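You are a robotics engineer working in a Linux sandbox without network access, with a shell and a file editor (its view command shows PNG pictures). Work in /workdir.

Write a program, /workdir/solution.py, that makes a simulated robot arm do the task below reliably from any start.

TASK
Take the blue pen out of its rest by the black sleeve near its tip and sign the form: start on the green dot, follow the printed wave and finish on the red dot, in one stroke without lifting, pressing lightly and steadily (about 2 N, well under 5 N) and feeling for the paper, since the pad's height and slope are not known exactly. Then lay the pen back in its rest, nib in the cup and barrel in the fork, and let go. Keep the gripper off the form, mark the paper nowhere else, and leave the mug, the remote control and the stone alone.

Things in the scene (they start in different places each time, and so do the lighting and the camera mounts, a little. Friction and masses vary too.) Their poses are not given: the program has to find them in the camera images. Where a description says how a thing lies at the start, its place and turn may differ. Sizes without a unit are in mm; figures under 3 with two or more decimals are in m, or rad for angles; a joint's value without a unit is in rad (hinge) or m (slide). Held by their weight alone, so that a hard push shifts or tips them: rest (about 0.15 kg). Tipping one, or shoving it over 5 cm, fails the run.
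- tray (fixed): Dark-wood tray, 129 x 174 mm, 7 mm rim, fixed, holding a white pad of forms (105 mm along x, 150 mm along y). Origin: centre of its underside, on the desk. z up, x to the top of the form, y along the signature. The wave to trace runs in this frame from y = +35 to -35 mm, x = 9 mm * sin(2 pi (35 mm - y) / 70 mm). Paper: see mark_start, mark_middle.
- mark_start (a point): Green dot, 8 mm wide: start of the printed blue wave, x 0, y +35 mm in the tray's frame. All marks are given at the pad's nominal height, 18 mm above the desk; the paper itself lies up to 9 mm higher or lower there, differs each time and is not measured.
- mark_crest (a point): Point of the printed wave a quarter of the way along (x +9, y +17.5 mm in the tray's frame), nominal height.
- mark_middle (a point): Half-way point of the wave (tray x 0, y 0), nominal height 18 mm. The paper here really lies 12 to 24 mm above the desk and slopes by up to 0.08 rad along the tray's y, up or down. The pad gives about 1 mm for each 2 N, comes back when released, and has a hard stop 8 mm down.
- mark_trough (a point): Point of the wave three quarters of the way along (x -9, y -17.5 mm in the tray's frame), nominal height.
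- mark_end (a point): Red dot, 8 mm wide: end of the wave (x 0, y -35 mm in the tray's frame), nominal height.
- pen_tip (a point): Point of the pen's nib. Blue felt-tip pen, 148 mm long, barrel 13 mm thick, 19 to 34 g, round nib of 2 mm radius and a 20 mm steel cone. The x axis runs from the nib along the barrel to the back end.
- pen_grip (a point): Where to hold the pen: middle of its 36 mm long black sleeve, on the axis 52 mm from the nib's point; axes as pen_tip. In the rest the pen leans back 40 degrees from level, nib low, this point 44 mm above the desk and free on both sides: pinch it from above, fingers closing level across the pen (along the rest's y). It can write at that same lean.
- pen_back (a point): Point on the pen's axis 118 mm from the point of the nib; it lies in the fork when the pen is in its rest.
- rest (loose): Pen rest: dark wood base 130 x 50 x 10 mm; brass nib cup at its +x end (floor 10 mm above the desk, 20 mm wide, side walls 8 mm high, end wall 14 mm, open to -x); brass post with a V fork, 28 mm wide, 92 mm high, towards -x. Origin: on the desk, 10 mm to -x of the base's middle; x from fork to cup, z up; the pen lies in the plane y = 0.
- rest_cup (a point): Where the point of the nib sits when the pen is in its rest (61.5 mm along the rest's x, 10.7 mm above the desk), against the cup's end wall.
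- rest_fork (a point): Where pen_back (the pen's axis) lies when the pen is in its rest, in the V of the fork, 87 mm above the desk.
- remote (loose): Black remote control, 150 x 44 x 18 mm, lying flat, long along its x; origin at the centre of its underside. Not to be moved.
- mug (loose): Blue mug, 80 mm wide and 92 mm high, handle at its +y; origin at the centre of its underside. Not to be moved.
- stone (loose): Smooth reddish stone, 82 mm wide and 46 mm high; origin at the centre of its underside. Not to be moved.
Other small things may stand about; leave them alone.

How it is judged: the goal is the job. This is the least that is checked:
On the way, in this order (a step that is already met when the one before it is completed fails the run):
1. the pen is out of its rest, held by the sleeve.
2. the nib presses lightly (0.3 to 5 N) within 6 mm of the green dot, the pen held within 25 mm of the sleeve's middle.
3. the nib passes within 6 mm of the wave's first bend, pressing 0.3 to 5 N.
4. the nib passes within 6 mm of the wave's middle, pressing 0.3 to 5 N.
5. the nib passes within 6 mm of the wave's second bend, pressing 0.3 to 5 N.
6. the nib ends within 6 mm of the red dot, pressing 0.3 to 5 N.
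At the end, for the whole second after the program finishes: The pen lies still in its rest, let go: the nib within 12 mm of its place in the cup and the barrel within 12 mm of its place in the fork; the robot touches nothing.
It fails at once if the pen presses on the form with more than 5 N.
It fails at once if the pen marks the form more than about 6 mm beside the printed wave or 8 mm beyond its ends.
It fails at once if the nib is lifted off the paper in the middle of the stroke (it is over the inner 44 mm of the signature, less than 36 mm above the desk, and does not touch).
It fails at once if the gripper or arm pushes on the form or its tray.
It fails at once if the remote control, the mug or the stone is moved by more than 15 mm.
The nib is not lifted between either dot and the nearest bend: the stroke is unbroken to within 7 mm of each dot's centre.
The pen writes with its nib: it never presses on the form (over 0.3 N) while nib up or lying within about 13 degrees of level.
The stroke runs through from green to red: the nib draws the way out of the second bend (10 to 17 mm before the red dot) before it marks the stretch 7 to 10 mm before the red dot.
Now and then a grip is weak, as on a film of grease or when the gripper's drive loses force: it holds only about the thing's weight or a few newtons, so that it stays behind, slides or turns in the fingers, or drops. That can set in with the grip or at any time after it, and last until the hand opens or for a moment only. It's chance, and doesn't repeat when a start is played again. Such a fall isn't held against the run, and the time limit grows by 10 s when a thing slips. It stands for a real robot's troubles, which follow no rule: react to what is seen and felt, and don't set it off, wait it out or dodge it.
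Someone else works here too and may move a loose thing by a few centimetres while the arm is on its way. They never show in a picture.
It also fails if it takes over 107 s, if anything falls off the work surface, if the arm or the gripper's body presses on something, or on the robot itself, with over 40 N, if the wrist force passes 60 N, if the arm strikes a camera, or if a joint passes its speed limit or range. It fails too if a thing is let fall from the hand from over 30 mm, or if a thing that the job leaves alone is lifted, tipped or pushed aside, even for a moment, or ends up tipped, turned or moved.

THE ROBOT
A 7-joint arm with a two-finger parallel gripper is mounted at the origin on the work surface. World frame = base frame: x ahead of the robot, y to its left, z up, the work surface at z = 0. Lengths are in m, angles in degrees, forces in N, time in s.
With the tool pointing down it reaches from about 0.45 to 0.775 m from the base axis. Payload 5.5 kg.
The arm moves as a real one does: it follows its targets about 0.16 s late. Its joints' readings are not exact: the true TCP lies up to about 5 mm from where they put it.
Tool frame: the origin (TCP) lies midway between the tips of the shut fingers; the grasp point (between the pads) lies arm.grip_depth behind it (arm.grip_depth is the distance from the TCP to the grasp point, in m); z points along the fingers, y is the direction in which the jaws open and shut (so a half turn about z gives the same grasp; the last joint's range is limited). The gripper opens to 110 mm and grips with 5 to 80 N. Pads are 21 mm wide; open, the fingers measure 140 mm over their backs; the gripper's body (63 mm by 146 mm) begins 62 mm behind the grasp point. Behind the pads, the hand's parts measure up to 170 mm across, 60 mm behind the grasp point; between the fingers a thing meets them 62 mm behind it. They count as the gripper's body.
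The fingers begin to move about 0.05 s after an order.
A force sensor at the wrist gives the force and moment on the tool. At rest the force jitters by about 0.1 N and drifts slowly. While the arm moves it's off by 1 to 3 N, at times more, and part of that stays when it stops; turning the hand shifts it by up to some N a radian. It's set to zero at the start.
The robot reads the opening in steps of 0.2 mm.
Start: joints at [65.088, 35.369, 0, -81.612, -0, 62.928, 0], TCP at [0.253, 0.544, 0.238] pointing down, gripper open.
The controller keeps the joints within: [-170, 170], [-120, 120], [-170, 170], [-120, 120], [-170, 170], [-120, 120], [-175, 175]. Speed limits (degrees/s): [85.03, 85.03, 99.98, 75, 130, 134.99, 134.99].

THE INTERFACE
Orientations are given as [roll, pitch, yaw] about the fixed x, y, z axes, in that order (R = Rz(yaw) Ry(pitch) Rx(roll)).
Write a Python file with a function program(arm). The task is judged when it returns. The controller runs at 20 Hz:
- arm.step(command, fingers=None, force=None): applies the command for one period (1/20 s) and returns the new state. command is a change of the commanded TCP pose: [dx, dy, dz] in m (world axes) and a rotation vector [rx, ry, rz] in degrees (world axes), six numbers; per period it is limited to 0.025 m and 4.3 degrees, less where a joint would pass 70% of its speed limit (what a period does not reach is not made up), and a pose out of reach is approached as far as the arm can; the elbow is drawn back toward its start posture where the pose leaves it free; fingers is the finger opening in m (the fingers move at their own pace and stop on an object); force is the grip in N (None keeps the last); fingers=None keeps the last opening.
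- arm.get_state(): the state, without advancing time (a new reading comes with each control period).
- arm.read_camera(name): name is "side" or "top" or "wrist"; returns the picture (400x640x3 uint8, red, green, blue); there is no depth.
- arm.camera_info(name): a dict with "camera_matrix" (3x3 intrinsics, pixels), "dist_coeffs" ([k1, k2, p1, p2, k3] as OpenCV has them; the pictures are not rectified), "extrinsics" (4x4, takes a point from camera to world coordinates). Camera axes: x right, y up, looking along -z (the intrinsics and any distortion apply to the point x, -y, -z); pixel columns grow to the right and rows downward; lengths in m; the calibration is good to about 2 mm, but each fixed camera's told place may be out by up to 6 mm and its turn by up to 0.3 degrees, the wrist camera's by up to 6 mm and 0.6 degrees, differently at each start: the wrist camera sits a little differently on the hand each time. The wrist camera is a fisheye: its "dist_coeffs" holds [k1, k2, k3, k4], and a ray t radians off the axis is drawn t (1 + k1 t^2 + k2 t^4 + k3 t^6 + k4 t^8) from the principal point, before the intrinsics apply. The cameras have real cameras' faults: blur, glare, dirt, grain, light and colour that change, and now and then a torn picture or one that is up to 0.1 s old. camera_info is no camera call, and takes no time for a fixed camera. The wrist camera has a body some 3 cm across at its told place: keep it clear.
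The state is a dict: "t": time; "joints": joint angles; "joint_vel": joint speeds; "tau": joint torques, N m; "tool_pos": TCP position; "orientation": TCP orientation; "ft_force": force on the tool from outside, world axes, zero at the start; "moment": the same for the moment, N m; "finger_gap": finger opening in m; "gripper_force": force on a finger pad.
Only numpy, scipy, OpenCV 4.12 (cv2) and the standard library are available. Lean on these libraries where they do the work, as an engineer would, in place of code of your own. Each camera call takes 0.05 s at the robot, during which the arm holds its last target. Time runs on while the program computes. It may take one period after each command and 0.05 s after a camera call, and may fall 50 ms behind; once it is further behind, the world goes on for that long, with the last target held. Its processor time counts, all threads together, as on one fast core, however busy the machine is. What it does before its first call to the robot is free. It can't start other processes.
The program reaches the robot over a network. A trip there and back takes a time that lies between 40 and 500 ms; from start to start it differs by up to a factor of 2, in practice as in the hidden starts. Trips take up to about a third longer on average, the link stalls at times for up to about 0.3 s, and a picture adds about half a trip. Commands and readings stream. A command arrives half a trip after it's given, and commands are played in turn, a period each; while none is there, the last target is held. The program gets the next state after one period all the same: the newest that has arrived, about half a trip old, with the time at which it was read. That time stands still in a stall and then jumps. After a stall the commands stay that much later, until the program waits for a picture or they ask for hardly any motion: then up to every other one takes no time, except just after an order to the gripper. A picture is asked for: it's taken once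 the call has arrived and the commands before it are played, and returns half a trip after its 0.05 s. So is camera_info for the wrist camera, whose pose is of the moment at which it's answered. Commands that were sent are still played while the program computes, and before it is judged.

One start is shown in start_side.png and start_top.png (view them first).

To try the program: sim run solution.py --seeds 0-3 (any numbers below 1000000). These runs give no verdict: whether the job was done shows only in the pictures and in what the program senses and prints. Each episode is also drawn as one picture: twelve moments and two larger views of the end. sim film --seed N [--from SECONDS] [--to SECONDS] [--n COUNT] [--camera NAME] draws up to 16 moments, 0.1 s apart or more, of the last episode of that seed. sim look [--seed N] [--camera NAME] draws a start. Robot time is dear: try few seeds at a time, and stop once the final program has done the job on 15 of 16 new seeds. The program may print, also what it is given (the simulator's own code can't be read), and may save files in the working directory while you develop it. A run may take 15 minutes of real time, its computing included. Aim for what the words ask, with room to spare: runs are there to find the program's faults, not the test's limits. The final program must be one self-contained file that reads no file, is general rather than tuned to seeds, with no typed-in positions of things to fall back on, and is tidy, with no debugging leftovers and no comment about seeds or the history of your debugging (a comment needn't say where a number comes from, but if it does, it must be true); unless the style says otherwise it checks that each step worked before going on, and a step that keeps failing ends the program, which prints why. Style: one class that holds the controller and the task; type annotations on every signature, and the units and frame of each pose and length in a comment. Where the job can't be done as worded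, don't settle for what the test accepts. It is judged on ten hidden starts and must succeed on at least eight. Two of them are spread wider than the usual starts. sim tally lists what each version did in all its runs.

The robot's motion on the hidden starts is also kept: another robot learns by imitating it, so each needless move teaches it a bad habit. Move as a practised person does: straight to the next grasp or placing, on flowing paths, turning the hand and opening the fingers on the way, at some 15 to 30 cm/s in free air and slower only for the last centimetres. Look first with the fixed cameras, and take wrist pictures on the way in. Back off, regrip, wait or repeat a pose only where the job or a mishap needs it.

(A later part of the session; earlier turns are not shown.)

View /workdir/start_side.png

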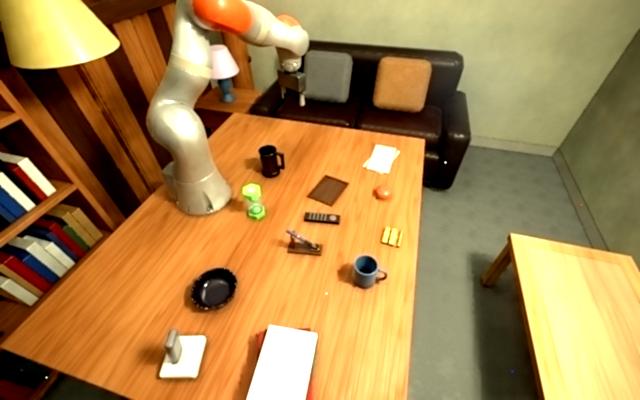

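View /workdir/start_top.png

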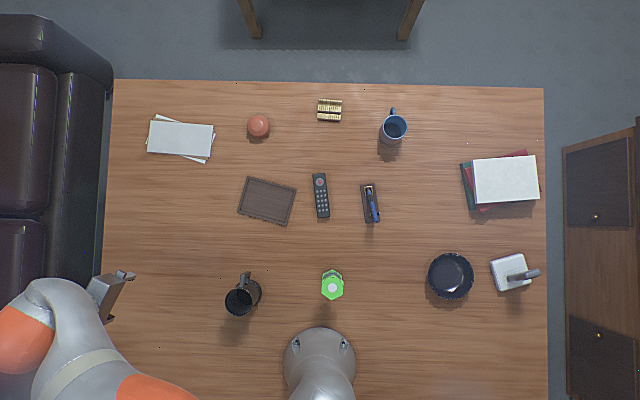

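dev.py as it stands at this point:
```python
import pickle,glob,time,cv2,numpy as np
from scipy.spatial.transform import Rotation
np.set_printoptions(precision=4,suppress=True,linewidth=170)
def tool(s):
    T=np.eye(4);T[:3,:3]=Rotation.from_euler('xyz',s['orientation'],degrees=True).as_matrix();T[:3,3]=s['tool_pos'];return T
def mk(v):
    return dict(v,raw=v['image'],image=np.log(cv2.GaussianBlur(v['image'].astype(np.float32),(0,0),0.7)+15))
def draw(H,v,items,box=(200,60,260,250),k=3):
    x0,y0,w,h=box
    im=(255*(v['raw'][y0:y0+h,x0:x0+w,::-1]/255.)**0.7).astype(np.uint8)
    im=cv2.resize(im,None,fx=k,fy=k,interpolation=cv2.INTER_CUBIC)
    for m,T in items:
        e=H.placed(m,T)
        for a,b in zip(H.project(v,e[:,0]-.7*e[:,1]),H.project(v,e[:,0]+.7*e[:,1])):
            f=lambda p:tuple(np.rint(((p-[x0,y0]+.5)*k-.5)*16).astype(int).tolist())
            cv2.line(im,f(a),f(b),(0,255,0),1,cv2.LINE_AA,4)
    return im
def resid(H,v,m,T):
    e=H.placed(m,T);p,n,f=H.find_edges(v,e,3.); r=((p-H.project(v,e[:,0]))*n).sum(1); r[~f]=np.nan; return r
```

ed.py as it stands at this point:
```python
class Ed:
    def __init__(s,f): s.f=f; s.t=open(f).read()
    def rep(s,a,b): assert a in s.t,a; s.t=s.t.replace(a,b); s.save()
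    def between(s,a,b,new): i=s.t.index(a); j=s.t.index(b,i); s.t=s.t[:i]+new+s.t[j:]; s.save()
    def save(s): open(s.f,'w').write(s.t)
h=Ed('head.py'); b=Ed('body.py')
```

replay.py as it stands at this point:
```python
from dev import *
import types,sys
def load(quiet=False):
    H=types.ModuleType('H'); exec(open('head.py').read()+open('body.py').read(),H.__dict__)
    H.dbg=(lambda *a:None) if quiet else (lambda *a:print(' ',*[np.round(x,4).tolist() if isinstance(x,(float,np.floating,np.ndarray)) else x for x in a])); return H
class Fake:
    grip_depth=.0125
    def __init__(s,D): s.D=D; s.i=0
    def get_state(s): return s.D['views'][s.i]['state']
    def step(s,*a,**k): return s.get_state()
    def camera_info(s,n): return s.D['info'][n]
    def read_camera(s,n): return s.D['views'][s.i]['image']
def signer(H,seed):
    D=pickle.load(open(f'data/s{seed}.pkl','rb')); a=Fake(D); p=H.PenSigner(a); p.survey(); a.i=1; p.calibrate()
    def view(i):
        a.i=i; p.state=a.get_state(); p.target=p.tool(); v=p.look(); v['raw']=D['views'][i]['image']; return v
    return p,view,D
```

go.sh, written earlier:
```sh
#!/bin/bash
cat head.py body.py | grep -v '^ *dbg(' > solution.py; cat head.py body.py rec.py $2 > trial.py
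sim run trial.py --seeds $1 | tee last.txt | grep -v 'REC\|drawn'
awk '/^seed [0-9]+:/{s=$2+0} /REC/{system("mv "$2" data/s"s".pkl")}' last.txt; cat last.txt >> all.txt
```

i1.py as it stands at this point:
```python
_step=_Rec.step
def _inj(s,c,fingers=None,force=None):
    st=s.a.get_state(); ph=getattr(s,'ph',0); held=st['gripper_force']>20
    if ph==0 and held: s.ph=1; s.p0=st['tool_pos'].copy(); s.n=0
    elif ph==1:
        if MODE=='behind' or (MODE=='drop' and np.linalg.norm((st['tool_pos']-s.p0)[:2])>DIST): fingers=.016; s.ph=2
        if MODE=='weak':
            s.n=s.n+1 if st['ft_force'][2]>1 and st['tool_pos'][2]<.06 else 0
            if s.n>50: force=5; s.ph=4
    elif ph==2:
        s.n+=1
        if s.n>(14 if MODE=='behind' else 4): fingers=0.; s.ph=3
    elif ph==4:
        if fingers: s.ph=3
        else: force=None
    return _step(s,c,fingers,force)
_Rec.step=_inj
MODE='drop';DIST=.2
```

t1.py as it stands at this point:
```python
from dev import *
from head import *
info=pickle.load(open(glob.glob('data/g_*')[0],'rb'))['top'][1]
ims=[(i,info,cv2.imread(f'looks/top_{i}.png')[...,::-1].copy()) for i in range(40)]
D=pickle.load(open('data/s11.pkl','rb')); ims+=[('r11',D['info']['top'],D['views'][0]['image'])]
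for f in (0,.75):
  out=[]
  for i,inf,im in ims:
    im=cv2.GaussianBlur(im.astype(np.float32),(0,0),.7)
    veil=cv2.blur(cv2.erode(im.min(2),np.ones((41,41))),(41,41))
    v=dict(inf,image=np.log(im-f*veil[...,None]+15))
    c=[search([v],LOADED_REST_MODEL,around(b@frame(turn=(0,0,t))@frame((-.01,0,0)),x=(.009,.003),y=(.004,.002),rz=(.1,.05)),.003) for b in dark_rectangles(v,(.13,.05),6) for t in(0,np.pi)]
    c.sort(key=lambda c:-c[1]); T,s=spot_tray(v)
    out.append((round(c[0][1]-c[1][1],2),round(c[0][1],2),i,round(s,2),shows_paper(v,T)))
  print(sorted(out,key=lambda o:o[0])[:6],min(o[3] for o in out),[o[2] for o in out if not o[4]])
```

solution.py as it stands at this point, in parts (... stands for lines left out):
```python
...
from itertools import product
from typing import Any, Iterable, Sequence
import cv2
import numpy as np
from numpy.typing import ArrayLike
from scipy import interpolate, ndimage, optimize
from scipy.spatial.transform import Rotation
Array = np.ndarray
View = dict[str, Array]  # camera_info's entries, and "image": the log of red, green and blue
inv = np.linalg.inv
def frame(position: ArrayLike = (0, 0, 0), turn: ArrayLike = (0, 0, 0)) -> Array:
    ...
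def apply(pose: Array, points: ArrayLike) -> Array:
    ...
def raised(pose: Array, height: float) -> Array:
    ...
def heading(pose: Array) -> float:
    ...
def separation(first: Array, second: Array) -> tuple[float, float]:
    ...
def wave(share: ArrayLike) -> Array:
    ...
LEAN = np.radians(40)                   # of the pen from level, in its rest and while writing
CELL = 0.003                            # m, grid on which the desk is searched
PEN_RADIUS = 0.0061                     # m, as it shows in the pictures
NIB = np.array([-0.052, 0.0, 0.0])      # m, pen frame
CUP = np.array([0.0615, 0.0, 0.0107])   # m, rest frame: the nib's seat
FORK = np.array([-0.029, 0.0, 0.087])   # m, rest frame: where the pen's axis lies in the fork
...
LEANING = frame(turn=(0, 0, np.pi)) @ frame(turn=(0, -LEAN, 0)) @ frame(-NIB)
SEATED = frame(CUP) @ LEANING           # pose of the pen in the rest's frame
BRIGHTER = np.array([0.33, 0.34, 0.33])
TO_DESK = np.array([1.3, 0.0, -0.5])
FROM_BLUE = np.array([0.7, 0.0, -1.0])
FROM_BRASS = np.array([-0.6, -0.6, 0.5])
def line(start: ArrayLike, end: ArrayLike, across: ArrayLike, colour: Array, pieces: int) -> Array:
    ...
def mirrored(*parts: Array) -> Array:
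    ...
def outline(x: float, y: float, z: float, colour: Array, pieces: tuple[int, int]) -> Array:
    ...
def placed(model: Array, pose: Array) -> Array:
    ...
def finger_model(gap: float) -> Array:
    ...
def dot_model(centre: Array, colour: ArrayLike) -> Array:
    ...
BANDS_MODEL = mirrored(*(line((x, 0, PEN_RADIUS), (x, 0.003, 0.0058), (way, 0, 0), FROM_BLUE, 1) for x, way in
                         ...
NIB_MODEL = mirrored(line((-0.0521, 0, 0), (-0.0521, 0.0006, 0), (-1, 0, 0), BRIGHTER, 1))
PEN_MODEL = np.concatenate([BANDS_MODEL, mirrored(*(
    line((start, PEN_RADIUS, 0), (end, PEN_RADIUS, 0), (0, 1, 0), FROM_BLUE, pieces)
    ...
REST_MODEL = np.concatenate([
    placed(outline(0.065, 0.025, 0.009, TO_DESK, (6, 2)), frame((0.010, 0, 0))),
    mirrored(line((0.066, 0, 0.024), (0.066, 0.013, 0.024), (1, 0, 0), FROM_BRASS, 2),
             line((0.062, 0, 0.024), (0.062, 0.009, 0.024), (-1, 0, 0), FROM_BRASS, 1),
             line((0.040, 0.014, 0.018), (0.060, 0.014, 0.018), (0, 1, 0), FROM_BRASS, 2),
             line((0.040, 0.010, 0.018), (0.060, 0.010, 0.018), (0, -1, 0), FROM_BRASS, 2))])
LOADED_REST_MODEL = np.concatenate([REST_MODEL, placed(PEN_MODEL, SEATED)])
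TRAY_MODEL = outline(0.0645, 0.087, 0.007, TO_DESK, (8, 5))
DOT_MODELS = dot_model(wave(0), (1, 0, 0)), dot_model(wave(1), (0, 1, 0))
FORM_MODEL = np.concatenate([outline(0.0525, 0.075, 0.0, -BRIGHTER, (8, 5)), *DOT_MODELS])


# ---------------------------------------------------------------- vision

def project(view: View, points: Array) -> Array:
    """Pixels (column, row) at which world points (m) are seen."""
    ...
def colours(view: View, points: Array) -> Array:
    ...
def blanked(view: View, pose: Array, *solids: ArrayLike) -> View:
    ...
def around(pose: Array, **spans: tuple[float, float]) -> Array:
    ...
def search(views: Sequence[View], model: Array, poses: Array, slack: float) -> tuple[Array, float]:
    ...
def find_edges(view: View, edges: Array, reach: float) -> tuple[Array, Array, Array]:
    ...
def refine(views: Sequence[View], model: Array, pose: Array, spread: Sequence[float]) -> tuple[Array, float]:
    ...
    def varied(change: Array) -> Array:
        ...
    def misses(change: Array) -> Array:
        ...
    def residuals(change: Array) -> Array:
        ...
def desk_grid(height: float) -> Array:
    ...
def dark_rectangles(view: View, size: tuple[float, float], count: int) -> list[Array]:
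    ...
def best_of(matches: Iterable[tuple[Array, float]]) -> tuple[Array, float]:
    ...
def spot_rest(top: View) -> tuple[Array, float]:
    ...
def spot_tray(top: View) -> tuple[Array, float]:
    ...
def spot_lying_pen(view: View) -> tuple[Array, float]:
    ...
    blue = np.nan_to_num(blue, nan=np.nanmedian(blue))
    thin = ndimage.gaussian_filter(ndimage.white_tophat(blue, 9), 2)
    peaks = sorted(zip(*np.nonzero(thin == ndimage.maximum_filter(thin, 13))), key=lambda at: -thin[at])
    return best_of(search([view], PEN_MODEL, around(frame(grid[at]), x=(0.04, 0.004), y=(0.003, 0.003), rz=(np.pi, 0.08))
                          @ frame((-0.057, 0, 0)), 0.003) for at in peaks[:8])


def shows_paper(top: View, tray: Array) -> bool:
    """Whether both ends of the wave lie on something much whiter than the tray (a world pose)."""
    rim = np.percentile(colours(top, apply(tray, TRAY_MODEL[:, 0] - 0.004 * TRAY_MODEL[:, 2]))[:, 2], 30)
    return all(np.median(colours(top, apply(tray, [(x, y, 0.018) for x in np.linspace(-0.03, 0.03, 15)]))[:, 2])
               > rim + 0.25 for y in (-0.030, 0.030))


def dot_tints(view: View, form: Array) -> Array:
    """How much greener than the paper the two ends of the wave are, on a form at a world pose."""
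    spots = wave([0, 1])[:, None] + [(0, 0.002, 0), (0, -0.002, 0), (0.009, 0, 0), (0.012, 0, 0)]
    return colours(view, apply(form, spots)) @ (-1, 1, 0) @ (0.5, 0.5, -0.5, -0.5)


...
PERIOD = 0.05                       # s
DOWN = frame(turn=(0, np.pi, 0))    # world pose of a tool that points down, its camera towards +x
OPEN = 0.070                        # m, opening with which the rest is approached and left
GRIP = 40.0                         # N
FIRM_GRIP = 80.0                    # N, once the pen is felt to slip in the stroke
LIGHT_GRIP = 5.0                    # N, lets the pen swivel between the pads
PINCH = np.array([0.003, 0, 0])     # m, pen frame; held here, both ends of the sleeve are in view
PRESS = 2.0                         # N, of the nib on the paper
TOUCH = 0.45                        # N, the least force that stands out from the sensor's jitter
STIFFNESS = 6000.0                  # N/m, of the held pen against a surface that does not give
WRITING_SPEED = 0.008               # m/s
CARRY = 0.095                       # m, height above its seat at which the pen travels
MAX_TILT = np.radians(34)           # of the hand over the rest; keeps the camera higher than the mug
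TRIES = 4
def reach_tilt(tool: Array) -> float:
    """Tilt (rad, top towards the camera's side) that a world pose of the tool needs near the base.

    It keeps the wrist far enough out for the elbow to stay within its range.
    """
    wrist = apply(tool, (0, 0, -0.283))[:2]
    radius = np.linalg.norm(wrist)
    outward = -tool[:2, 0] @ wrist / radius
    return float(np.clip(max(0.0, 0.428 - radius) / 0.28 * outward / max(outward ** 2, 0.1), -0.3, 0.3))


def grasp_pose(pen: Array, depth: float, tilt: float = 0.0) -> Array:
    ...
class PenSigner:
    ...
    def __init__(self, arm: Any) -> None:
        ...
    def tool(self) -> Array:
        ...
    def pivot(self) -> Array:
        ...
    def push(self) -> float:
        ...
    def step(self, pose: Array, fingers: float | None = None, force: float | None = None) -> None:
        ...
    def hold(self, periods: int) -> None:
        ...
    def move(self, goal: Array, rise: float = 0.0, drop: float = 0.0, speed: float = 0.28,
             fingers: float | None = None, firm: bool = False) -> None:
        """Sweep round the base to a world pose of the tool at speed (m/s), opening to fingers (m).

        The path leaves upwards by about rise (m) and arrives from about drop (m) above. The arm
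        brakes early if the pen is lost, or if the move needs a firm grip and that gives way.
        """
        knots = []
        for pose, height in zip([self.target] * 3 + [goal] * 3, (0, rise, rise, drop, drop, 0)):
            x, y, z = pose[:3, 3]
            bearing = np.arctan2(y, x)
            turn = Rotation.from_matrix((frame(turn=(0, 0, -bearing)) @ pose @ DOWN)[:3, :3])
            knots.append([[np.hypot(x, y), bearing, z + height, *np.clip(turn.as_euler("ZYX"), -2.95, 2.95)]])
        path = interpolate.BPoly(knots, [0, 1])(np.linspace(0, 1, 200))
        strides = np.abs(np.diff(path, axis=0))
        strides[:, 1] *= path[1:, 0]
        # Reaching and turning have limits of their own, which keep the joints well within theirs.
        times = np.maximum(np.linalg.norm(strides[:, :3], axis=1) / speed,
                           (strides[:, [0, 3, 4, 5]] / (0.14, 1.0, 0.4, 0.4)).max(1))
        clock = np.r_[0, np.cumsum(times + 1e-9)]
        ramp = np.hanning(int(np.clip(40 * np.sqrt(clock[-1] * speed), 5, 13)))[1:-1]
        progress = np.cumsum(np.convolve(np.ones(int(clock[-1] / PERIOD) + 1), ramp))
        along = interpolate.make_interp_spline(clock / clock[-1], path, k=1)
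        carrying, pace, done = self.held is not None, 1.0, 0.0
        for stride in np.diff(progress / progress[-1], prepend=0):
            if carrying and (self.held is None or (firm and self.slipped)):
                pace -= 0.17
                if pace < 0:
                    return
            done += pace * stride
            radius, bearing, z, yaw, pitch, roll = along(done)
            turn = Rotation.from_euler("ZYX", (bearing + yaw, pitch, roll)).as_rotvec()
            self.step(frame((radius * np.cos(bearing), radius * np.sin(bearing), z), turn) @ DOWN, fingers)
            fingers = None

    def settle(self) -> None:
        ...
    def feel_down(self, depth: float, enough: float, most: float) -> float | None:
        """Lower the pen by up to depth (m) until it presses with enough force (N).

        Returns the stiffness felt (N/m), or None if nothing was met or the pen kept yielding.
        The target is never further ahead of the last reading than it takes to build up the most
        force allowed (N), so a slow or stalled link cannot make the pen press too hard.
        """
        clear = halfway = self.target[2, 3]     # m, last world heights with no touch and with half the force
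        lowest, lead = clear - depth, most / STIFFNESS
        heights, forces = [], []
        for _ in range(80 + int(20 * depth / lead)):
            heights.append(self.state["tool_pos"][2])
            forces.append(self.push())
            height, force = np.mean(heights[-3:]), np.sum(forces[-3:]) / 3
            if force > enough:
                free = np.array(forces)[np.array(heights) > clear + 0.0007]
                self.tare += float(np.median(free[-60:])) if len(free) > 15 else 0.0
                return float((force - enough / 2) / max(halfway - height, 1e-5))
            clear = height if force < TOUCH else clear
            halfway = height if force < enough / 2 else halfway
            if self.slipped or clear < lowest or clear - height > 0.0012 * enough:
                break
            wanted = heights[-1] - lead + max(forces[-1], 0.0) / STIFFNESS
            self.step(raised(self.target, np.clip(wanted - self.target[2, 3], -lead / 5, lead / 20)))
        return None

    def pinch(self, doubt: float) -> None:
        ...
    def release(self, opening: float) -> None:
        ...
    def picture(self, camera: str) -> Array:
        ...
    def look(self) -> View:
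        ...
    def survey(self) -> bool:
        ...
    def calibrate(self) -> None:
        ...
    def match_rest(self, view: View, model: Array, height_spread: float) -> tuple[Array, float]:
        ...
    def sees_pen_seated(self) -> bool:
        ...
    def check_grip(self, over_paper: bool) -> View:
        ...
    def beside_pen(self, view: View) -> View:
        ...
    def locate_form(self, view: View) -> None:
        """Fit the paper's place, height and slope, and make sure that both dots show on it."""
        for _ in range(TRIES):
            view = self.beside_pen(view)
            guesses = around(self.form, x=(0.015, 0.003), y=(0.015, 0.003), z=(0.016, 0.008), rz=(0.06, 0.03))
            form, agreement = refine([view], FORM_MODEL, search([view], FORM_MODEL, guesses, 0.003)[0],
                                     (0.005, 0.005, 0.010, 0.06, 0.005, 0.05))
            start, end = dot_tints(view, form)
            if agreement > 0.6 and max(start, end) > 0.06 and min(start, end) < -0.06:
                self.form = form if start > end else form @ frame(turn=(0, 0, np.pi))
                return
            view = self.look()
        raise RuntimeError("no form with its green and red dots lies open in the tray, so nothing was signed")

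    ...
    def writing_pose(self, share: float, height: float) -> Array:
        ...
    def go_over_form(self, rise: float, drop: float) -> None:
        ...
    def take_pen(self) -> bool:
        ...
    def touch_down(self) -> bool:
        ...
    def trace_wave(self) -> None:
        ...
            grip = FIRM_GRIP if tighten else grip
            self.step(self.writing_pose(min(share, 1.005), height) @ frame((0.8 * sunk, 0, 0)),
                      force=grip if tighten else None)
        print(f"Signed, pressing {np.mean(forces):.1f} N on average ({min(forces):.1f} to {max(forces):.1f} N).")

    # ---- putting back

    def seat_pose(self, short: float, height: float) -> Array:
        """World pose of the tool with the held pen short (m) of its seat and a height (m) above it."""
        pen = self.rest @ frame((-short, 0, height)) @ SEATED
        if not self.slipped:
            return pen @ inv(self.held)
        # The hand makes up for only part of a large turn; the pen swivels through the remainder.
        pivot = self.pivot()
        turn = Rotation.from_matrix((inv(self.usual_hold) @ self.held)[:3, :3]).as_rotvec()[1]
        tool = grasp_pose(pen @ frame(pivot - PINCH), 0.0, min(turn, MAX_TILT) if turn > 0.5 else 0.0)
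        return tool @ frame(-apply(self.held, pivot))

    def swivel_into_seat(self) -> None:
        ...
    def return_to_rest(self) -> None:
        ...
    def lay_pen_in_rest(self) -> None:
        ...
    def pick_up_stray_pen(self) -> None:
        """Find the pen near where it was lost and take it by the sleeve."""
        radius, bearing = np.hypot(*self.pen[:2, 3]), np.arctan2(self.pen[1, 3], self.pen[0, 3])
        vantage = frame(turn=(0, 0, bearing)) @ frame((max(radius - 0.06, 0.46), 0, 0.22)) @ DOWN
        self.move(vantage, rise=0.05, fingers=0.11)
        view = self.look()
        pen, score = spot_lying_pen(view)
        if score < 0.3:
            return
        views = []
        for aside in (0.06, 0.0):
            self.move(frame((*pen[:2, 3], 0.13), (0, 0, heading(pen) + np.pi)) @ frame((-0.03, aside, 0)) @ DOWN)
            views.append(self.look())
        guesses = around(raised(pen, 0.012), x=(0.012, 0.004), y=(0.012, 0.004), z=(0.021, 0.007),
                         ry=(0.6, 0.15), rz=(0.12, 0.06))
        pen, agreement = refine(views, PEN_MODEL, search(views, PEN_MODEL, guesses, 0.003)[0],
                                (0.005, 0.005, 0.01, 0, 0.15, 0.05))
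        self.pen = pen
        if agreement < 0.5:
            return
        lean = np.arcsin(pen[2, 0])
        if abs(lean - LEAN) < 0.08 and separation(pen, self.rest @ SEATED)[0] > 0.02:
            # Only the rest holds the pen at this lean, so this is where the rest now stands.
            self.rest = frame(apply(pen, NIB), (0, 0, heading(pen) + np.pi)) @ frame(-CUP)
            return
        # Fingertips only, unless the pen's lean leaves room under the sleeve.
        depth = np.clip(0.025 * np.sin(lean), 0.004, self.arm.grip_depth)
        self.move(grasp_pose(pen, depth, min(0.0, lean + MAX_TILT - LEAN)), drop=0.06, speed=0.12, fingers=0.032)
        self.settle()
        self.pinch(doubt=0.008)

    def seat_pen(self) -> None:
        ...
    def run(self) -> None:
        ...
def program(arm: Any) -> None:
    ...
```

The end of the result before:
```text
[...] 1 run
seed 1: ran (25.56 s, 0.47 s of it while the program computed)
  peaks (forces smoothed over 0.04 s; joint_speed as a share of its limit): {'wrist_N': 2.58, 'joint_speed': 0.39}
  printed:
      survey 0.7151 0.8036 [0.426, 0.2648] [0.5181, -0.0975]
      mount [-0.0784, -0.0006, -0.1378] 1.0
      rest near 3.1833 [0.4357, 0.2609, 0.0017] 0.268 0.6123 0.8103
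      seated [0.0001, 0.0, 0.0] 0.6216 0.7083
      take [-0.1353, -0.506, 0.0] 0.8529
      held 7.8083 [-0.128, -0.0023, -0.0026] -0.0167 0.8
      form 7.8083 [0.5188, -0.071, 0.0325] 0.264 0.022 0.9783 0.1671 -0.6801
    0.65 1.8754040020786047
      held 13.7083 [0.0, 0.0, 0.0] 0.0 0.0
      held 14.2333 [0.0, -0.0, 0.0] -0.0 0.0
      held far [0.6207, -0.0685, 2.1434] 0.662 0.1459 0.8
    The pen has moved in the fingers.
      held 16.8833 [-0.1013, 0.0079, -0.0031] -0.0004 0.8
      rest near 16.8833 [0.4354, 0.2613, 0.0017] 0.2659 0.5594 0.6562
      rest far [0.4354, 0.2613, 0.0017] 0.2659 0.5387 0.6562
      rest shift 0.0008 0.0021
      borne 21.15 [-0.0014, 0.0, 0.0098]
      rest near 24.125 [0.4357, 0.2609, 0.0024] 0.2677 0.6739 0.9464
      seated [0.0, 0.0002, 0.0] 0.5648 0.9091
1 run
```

```bash
cd /workdir; cp data/s13.pkl data/sd13.pkl; cp data/s15.pkl data/sd15.pkl; python3 - <<'E'
from dev import *
R=[]
for s,a,b in((13,14.6,16),(15,16,25)):
    D=pickle.load(open(f'data/s{s}.pkl','rb'))
    for l in D['log'][::3 if s==13 else 5]:
        if a<l['t']<b: print(l['t'],l['cmd'],l['tool_pos'],l['joints'].round(0),l['finger_gap'],l['ft_force'].round(1))
    R.append(np.hstack([v['image'][...,::-1] for v in D['views'][4:7]]))
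R.append(np.hstack([D['views'][i]['image'][...,::-1] for i in(7,8,10)]))
cv2.imwrite('z.png',np.vstack(R))
E
cp $(sim film --seed 15 --from 21 --to 26 --n 4 | cut -d' ' -f2) z1.png
```

View /workdir/z.png

View /workdir/z1.png

```text
14.775 [0.5764 0.0154 0.0688] [0.5646 0.0157 0.1074] [  1.  41.   0. -95.  -1.  42.   4.] 0.03198 [0.6 0.6 0.1]
14.9333 [0.5795 0.0153 0.0515] [0.5703 0.0156 0.0905] [  2.  42.   0. -95.  -1.  38.   4.] 0.03198 [ 0.6 -0.2  0.6]
15.0667 [0.581  0.0153 0.034 ] [0.5746 0.0155 0.0755] [  2.  44.   0. -96.  -1.  35.   5.] 0.03198 [ 0.5 -0.3  0. ]
15.2083 [0.5813 0.0153 0.0176] [0.5781 0.0154 0.0593] [  2.  46.  -0. -96.  -1.  33.   5.] 0.03198 [ 0.2 -0.  -0.3]
15.3833 [0.5813 0.0153 0.0074] [0.5805 0.0153 0.0393] [  2.  48.  -0. -96.  -1.  30.   5.] 0.03198 [0.7 1.  0.6]
16.2 [ 0.5339 -0.0164  0.0022] [ 0.5337 -0.0163  0.0188] [   1.   47.   -2. -102.    0.   26.   17.] 0.03198 [ 0.3 -0.2 -0.6]
16.4583 [ 0.5339 -0.0164  0.0018] [ 0.5338 -0.0164  0.0037] [   0.   49.   -2. -102.   -0.   24.   17.] 0.03198 [ 0.2 -0.3 -0.6]
16.6917 [ 0.5339 -0.0164  0.0018] [ 0.5339 -0.0164  0.0024] [   0.   49.   -2. -102.   -0.   24.   18.] 0.03198 [-10.   -1.1  34.6]
16.925 [ 0.5339 -0.0164  0.0018] [ 0.5339 -0.0164  0.0024] [   0.   49.   -2. -102.   -0.   24.   18.] 0.03198 [-10.9  -1.1  36.7]
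17.2 [ 0.5339 -0.0164  0.0018] [ 0.5339 -0.0165  0.0023] [   0.   49.   -2. -102.   -0.   24.   18.] 0.03198 [-10.8  -1.1  36.8]
17.4417 [ 0.5339 -0.0164  0.0018] [ 0.5339 -0.0164  0.0023] [   0.   49.   -2. -102.   -0.   24.   18.] 0.03198 [-10.9  -1.2  36.7]
17.6917 [ 0.5339 -0.0164  0.0018] [ 0.5339 -0.0164  0.0023] [   0.   49.   -2. -102.   -0.   24.   18.] 0.03198 [-10.9  -1.1  36.7]
17.9583 [ 0.5339 -0.0164  0.0018] [ 0.5345 -0.0162  0.0024] [   0.   49.   -2. -102.   -0.   24.   18.] 0.012136000000000001 [-1.7  2.7 26.8]
18.2083 [ 0.5339 -0.0164  0.0046] [ 0.5345 -0.0162  0.0024] [   0.   49.   -2. -102.   -0.   24.   18.] 0.012136000000000001 [-1.7  2.6 27. ]
18.4583 [ 0.5343 -0.0172  0.0445] [ 0.5338 -0.0164  0.0043] [   0.   49.   -2. -102.   -1.   24.   18.] 0.012136000000000001 [-0.1 -0.5 -1.2]
18.6917 [ 0.5449 -0.0404  0.1045] [ 0.5341 -0.0169  0.0331] [   0.   45.   -2. -102.   -1.   27.   18.] 0.012136000000000001 [ 0.3 -0.3 -1.1]
18.9417 [ 0.5605 -0.082   0.1247] [ 0.5422 -0.033   0.0909] [ -2.  41.  -1. -99.  -0.  38.  16.] 0.012136000000000001 [-1.2  0.7  1.9]
19.1917 [ 0.5728 -0.1261  0.1328] [ 0.5574 -0.072   0.12  ] [ -7.  42.  -0. -90.   1.  50.  11.] 0.012136000000000001 [-0.4 -0.4  1.2]
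19.4583 [ 0.5816 -0.1723  0.137 ] [ 0.5712 -0.1184  0.1313] [-12.  47.  -0. -80.   2.  62.   8.] 0.012136000000000001 [ 0.4  0.1 -0.6]
19.7083 [ 0.5867 -0.2203  0.1392] [ 0.5808 -0.1642  0.1362] [-16.  52.  -1. -69.   2.  74.   5.] 0.012136000000000001 [ 0.1 -0.3  0.2]
19.95 [ 0.5877 -0.27    0.1403] [ 0.5864 -0.21    0.1388] [-20.  59.  -1. -57.   2.  85.   2.] 0.012136000000000001 [-0.5 -0.3  0.7]
20.2 [ 0.5851 -0.3161  0.1407] [ 0.5883 -0.2528  0.1399] [-23.  66.  -2. -44.   2.  95.   0.] 0.012136000000000001 [-0.2 -0.7 -0.4]
20.425 [ 0.5835 -0.331   0.1407] [ 0.5875 -0.2839  0.1402] [-25.  72.  -2. -32.   1. 104.  -1.] 0.012136000000000001 [ 0.2 -0.3 -0.3]
20.6833 [ 0.5835 -0.3311  0.1407] [ 0.5853 -0.3048  0.1402] [-27.  78.  -2. -21.   1. 112.  -2.] 0.012136000000000001 [-0.1 -1.  -0. ]
21.4417 [ 0.5835 -0.3312  0.1406] [ 0.5848 -0.3073  0.1403] [-27.  79.  -2. -20.   1. 113.  -2.] 0.012136000000000001 [ 0.  -0.5 -0.1]
21.7167 [ 0.5822 -0.3373  0.1301] [ 0.5849 -0.3074  0.1401] [-27.  79.  -2. -20.   1. 113.  -2.] 0.012136000000000001 [ 0.  -0.5  0.2]
21.9667 [ 0.5792 -0.3502  0.0996] [ 0.5839 -0.3134  0.1302] [-27.  82.  -2. -16.   0. 115.  -3.] 0.012136000000000001 [ 0.1 -0.1  0.5]
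22.2167 [ 0.5785 -0.3532  0.0664] [ 0.5813 -0.3223  0.1088] [-28.  88.  -2.  -6.   0. 119.  -3.] 0.012136000000000001 [-0.2 -0.9  0.2]
22.4667 [ 0.5784 -0.3533  0.0542] [ 0.5775 -0.325   0.0771] [-29.  93.  -2.  -1.   0. 120.  -3.] 0.012136000000000001 [ 0.3 -0.2 -0.2]
22.7083 [ 0.5784 -0.3533  0.0541] [ 0.5763 -0.3248  0.061 ] [-29.  94.  -2.  -0.   0. 119.  -3.] 0.012136000000000001 [-0.2 -0.4 -0.8]
22.9583 [ 0.5784 -0.3533  0.0541] [ 0.5763 -0.3248  0.0593] [-29.  94.  -2.  -0.   0. 119.  -3.] 0.012136000000000001 [ 0.  -0.3  0.2]
23.2083 [ 0.5784 -0.3533  0.0541] [ 0.5763 -0.3248  0.0592] [-29.  94.  -2.  -0.  -0. 119.  -3.] 0.012136000000000001 [ 0.  -0.3  0.1]
23.4667 [ 0.5784 -0.3533  0.0541] [ 0.5763 -0.3248  0.0592] [-29.  94.  -2.  -0.  -0. 119.  -3.] 0.012136000000000001 [ 0.  -0.2  0.2]
23.7167 [ 0.5784 -0.3533  0.0541] [ 0.5763 -0.3248  0.0592] [-29.  94.  -2.  -0.  -0. 119.  -3.] 0.012136000000000001 [ 0.1 -0.2  0.1]
23.9667 [ 0.5784 -0.3533  0.0542] [ 0.5763 -0.3248  0.0592] [-29.  94.  -2.  -0.  -0. 119.  -3.] 0.012136000000000001 [-0.1 -0.1  0.1]
24.2083 [ 0.5784 -0.3533  0.0543] [ 0.5762 -0.3248  0.0593] [-29.  94.  -2.  -0.  -0. 119.  -3.] 0.012136000000000001 [-0.  -0.3  0.1]
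24.4583 [ 0.5784 -0.3533  0.0544] [ 0.5763 -0.3248  0.0594] [-29.  94.  -2.  -1.  -0. 119.  -3.] 0.012136000000000001 [-0.1 -0.1  0.1]
24.6917 [ 0.5784 -0.3533  0.0546] [ 0.5763 -0.3248  0.0596] [-29.  94.  -2.  -1.  -0. 118.  -3.] 0.012136000000000001 [ 0.  -0.1  0.1]
24.9583 [ 0.5784 -0.3533  0.0547] [ 0.5762 -0.3249  0.0597] [-29.  94.  -2.  -1.  -0. 118.  -3.] 0.012136000000000001 [ 0.  -0.2 -0. ]
```

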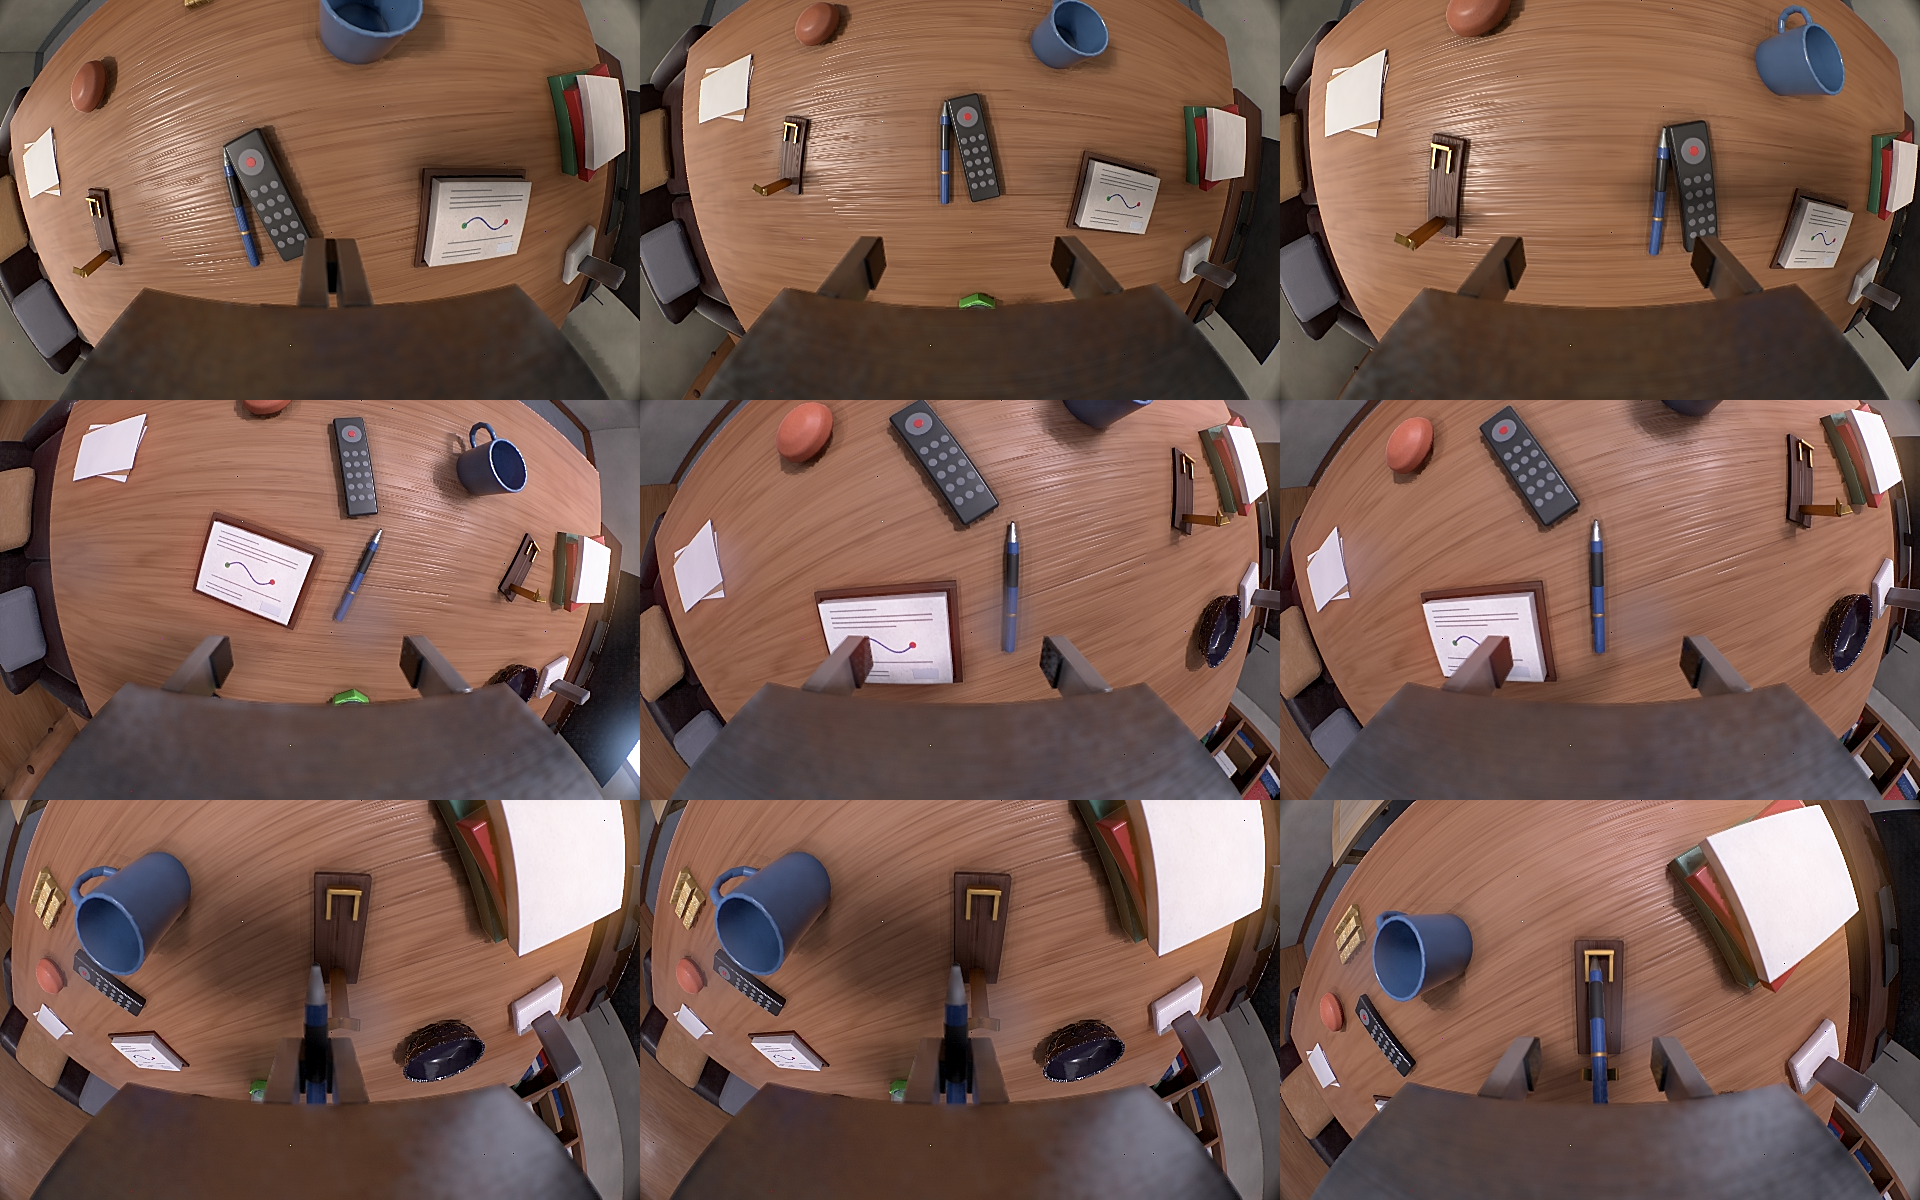

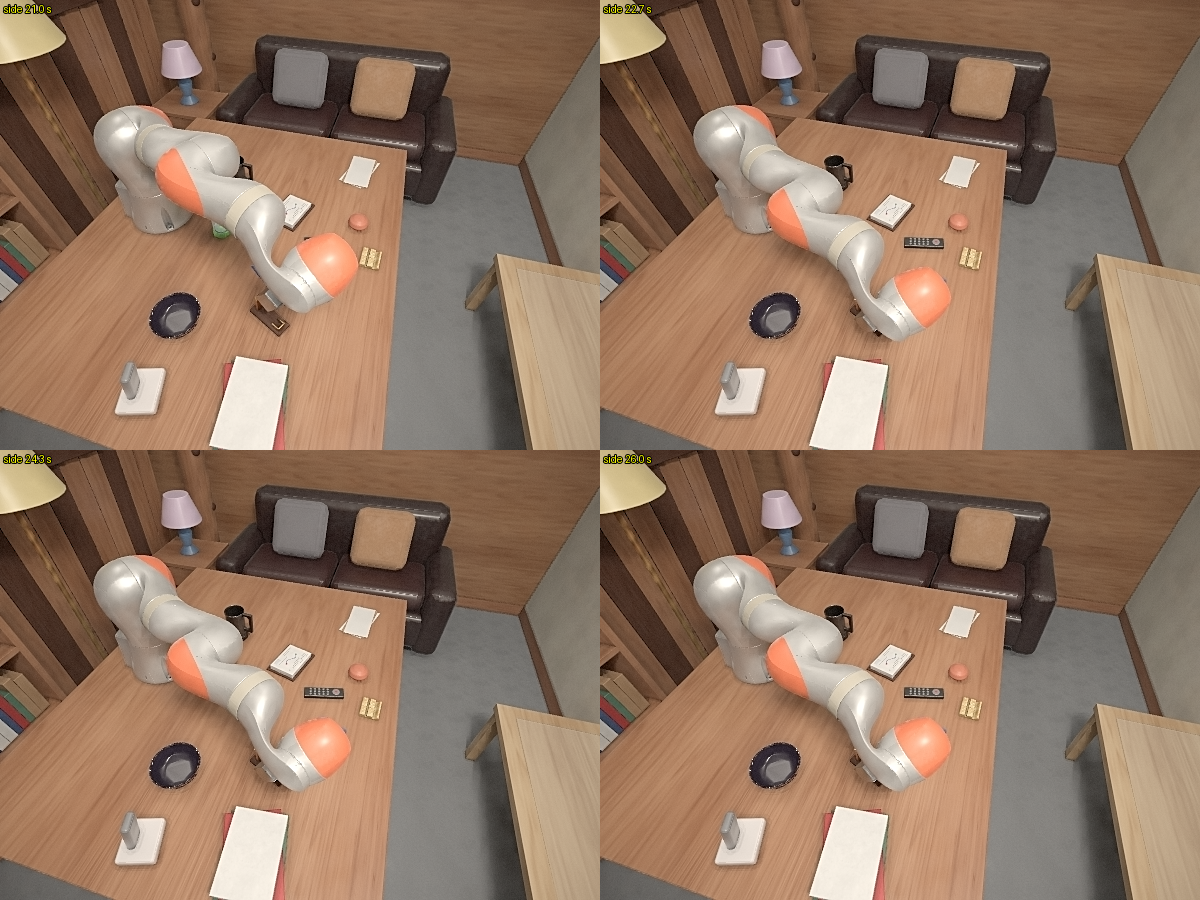

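```bash
cd /workdir; python3 - <<'E'
from ed import *
h.between("def shows_paper(","def dot_tints",'''def room_for_fingers(view: View, pen: Array) -> bool:
    """Whether the same plain surface lies on both sides of the sleeve of a pen at a world pose."""
    cells = np.array(list(product((-0.007, 0.003, 0.013), (-0.025, -0.019, -0.013, 0.013, 0.019, 0.025), (0,))))
    patches = cells[:, None] + list(product((-0.003, 0, 0.003), (-0.001, 0.001), (0,)))
    dbg('room', np.ptp((colours(view, apply(pen, patches)) @ TO_DESK).mean(1)))
    return bool(np.ptp((colours(view, apply(pen, patches)) @ TO_DESK).mean(1)) < 0.45)


def shows_paper(view: View, form: Array) -> bool:
    """Whether a form (world pose) is much whiter at both ends of the wave than what surrounds it."""
    border = colours(view, apply(form, SHEET_MODEL[:, 0] + 0.008 * SHEET_MODEL[:, 2]))[:, 2]
    ends = colours(view, apply(form, [[(x, y, 0) for x in np.linspace(-0.03, 0.045, 20)] for y in (-0.03, 0.03)]))
    return bool(np.nanmedian(ends[..., 2], axis=1).min() > np.nanpercentile(border, 30) + 0.25)


''')
h.rep("FORM_MODEL = np.concatenate([outline(0.0525, 0.075, 0.0, -BRIGHTER, (8, 5)), *DOT_MODELS])","FORM_MODEL = np.concatenate([SHEET_MODEL, dot_model(wave(0), (1, 0, 0)), dot_model(wave(1), (0, 1, 0))])")
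h.rep("DOT_MODELS = dot_model(wave(0), (1, 0, 0)), dot_model(wave(1), (0, 1, 0))","SHEET_MODEL = outline(0.0525, 0.075, 0.0, -BRIGHTER, (8, 5))")
b.rep("max(start, end) > 0.06 and min(start, end) < -0.06","abs(start - end) > 0.15 and shows_paper(view, form)")
b.rep("make sure that both dots show on it","make sure that the wave lies open on it")
b.rep('''"no form with its green and red dots lies open in the tray, so nothing was signed"''','''"there is no paper to write on where the wave should be"''')
b.rep('''        times = np.maximum(np.linalg.norm(strides[:, :3], axis=1) / speed,
                           (strides[:, [0, 3, 4, 5]] / (0.14, 1.0, 0.4, 0.4)).max(1))''','''        times = np.max([np.linalg.norm(strides[:, :3], axis=1) / speed, strides[:, 3] / 1.0,
                        (strides[:, 0] + WRIST * strides[:, 4]) / 0.15], axis=0)''')
b.rep("(0, 0, -0.283))","(0, 0, -WRIST))");b.rep("/ 0.28 * outward","/ WRIST * outward");b.rep("0.428 - radius","WRIST_RANGE[0] - radius")
b.rep("TRIES = 4\n","WRIST = 0.283                       # m, from the TCP back to the wrist's centre\nWRIST_RANGE = (0.428, 0.770)        # m, of the wrist's centre from the base axis\nTRIES = 4\n")
b.rep("min(turn, MAX_TILT)","min(turn, self.tilt_over_rest())")
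b.rep("    def seat_pose(",'''    def tilt_over_rest(self) -> float:
        """The most (rad) that the hand can tilt outwards over the rest."""
        room = WRIST_RANGE[1] - np.linalg.norm((self.rest @ SEATED)[:2, 3])
        return float(np.clip(room / WRIST, 0, MAX_TILT))

    def seat_pose(''')
b.between("        # Fingertips only","        self.pinch(doubt=0.008)",'''        pen[2, 3] = max(pen[2, 3], self.rest[2, 3] + 0.005)
        if abs(lean) < 0.3 and not room_for_fingers(views[-1], pen):
            raise RuntimeError("the dropped pen lies too close to another thing to be picked up")
        # The hand tilts back here by what it cannot tilt forwards over the rest to restore the lean.
        tilt = np.clip(LEAN - lean - self.tilt_over_rest(), 0, 0.45)
        depth = np.clip(0.025 * np.sin(lean), 0.005, self.arm.grip_depth) - 0.0105 * np.sin(tilt)
        self.move(raised(grasp_pose(pen, depth, -tilt), 0.003), drop=0.06, speed=0.12, fingers=0.022)
        self.settle()
        self.slipped = False
        if self.feel_down(0.003, TOUCH, 1.5) is not None:
            self.move(raised(self.target, 0.001), speed=0.01)
''')
b.rep("range(80 + int(20 * depth / lead))","range(400)")
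E
cat > t7.py <<'E'
from replay import *
H=load()
for s,i,P,y in(('d13',7,(.5838,.0152,.0087),3.0915),('d15',6,(.5364,-.0172,.0077),2.8255)):
    p,view,D=signer(H,s); print(H.room_for_fingers(view(i),H.frame(P,(0,0,y))))
H=load(1)
for s,i in [('8',2),('14',4)]+[(x,4) for x in 'b0 b1 b2 b3 b4 b5 b6 b7 b9 c11'.split()]+[('d15',12)]:
    p,view,D=signer(H,s); v=view(i); p.held=p.usual_hold if s!='8' else None
    try: p.locate_form(v); print(s,'ok')
    except RuntimeError as e: print(s,e)
E
python3 t7.py; sed -i 's/shows_paper(v,T)/shows_paper(v,raised(T,.018))/; s/(0,.75)/(.75,)/' t1.py; python3 t1.py;  (cat inj.py; echo "MODE='drop';DIST=.2")>i1.py; ./go.sh 15 i1.py
```

```text
  survey 0.6617 0.7104 [0.5708, 0.2824] [0.496, -0.274]
  mount [-0.076, 0.0071, -0.136] 0.9167
  room 0.9936
False
  survey 0.6918 0.7435 [0.5644, -0.3188] [0.5025, 0.1479]
  mount [-0.075, -0.0018, -0.1349] 1.0
  room 0.1089
True
8 there is no paper to write on where the wave should be
14 there is no paper to write on where the wave should be
b0 ok
b1 ok
b2 ok
b3 ok
b4 ok
b5 ok
b6 ok
b7 ok
b9 ok
[(0.2, 0.56, 'r11', 0.78, True), (0.25, 0.62, 37, 0.66, False), (0.28, 0.64, 7, 0.68, True), (0.28, 0.63, 11, 0.78, True), (0.28, 0.64, 13, 0.68, True), (0.31, 0.69, 8, 0.62, False)] 0.61 [8, 14, 18, 23, 26, 30, 37]
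seed 15: ran (66.8 s, 0.55 s of it while the program computed)
  peaks (forces smoothed over 0.04 s; joint_speed as a share of its limit): {'wrist_N': 3.77, 'joint_speed': 0.58}
  printed:
      survey 0.6918 0.7435 [0.5644, -0.3188] [0.5025, 0.1479]
      mount [-0.075, -0.0018, -0.1349] 1.0
      rest near 5.5583 [0.567, -0.3226, 0.0029] -0.4519 0.6446 0.9107
      seated [-0.0, -0.0, 0.0] 0.5736 0.8636
      take [0.5535, -0.4465, 0.0] 1.0
    The grip has gone weak.
    The pen slipped out of the fingers.
      stray [0.5353, -0.0227, 0.0122] 2.8 0.7535
      stray fit [0.5343, -0.0236, 0.007] 2.7937 0.0081 0.7167
      room 0.0975
      held 25.4 [-1.097, -0.0003, -0.0053] -0.0112 0.6667
      rest near 25.4 [0.5672, -0.3225, 0.0029] -0.4578 0.6765 0.9375
      rest shift 0.0005 0.0059
      borne 31.05 [-0.004, -0.0, 0.0025]
      rest near 33.1 [0.5669, -0.3223, 0.0029] -0.4547 0.6866 0.9643
      seated [-0.0, 0.0, 0.0] 0.5728 1.0
      take [0.5942, -0.5491, 0.0] 1.0
      held 38.7667 [0.111, 0.0006, -0.0026] -0.022 0.8
      form 38.7667 [0.5152, 0.1799, 0.0242] -0.2793 -0.0111 0.9783 0.0893 -0.8086
      held 39.9833 [0.1406, 0.0031, 0.0016] 0.0116 1.0
      form2 [0.5159, 0.179, 0.0237] -0.2796 -0.0113 0.9302
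      touch 46.1167 [-0.0157, 0.0664, -1.7864] vs centre -2.1832 0.2619 0.0 k 1412.8436
    Signed, pressing 2.0 N on average (1.5 to 2.4 N).
      end 57.8583 0.7936 1.2265 1.6944 0.0
      held 60.775 [0.1221, -0.0004, -0.0037] -0.0306 0.8
      rest near 60.775 [0.5669, -0.3222, 0.0029] -0.4619 0.6239 0.8929
      rest shift 0.0006 0.0072
      borne 63.8167 [-0.0009, -0.0, 0.0003]
      rest near 65.375 [0.5665, -0.3222, 0.0037] -0.4545 0.6796 0.9286
      seated [0.0001, 0.0001, -0.0] 0.5726 0.9091
    The pen is back in its rest.
1 run
Traceback (most recent call last):
  File "/workdir/t7.py", line 7, in <module>
    p,view,D=signer(H,s); v=view(i); p.held=p.usual_hold if s!='8' else None
             ~~~~~~^^^^^
  File "/workdir/replay.py", line 14, in signer
    D=pickle.load(open(f'data/s{seed}.pkl','rb')); a=Fake(D); p=H.PenSigner(a); p.survey(); a.i=1; p.calibrate()
                                                                                                   ~~~~~~~~~~~^^
  File "<string>", line 574, in calibrate
RuntimeError: the wrist camera does not show the fingertips
```

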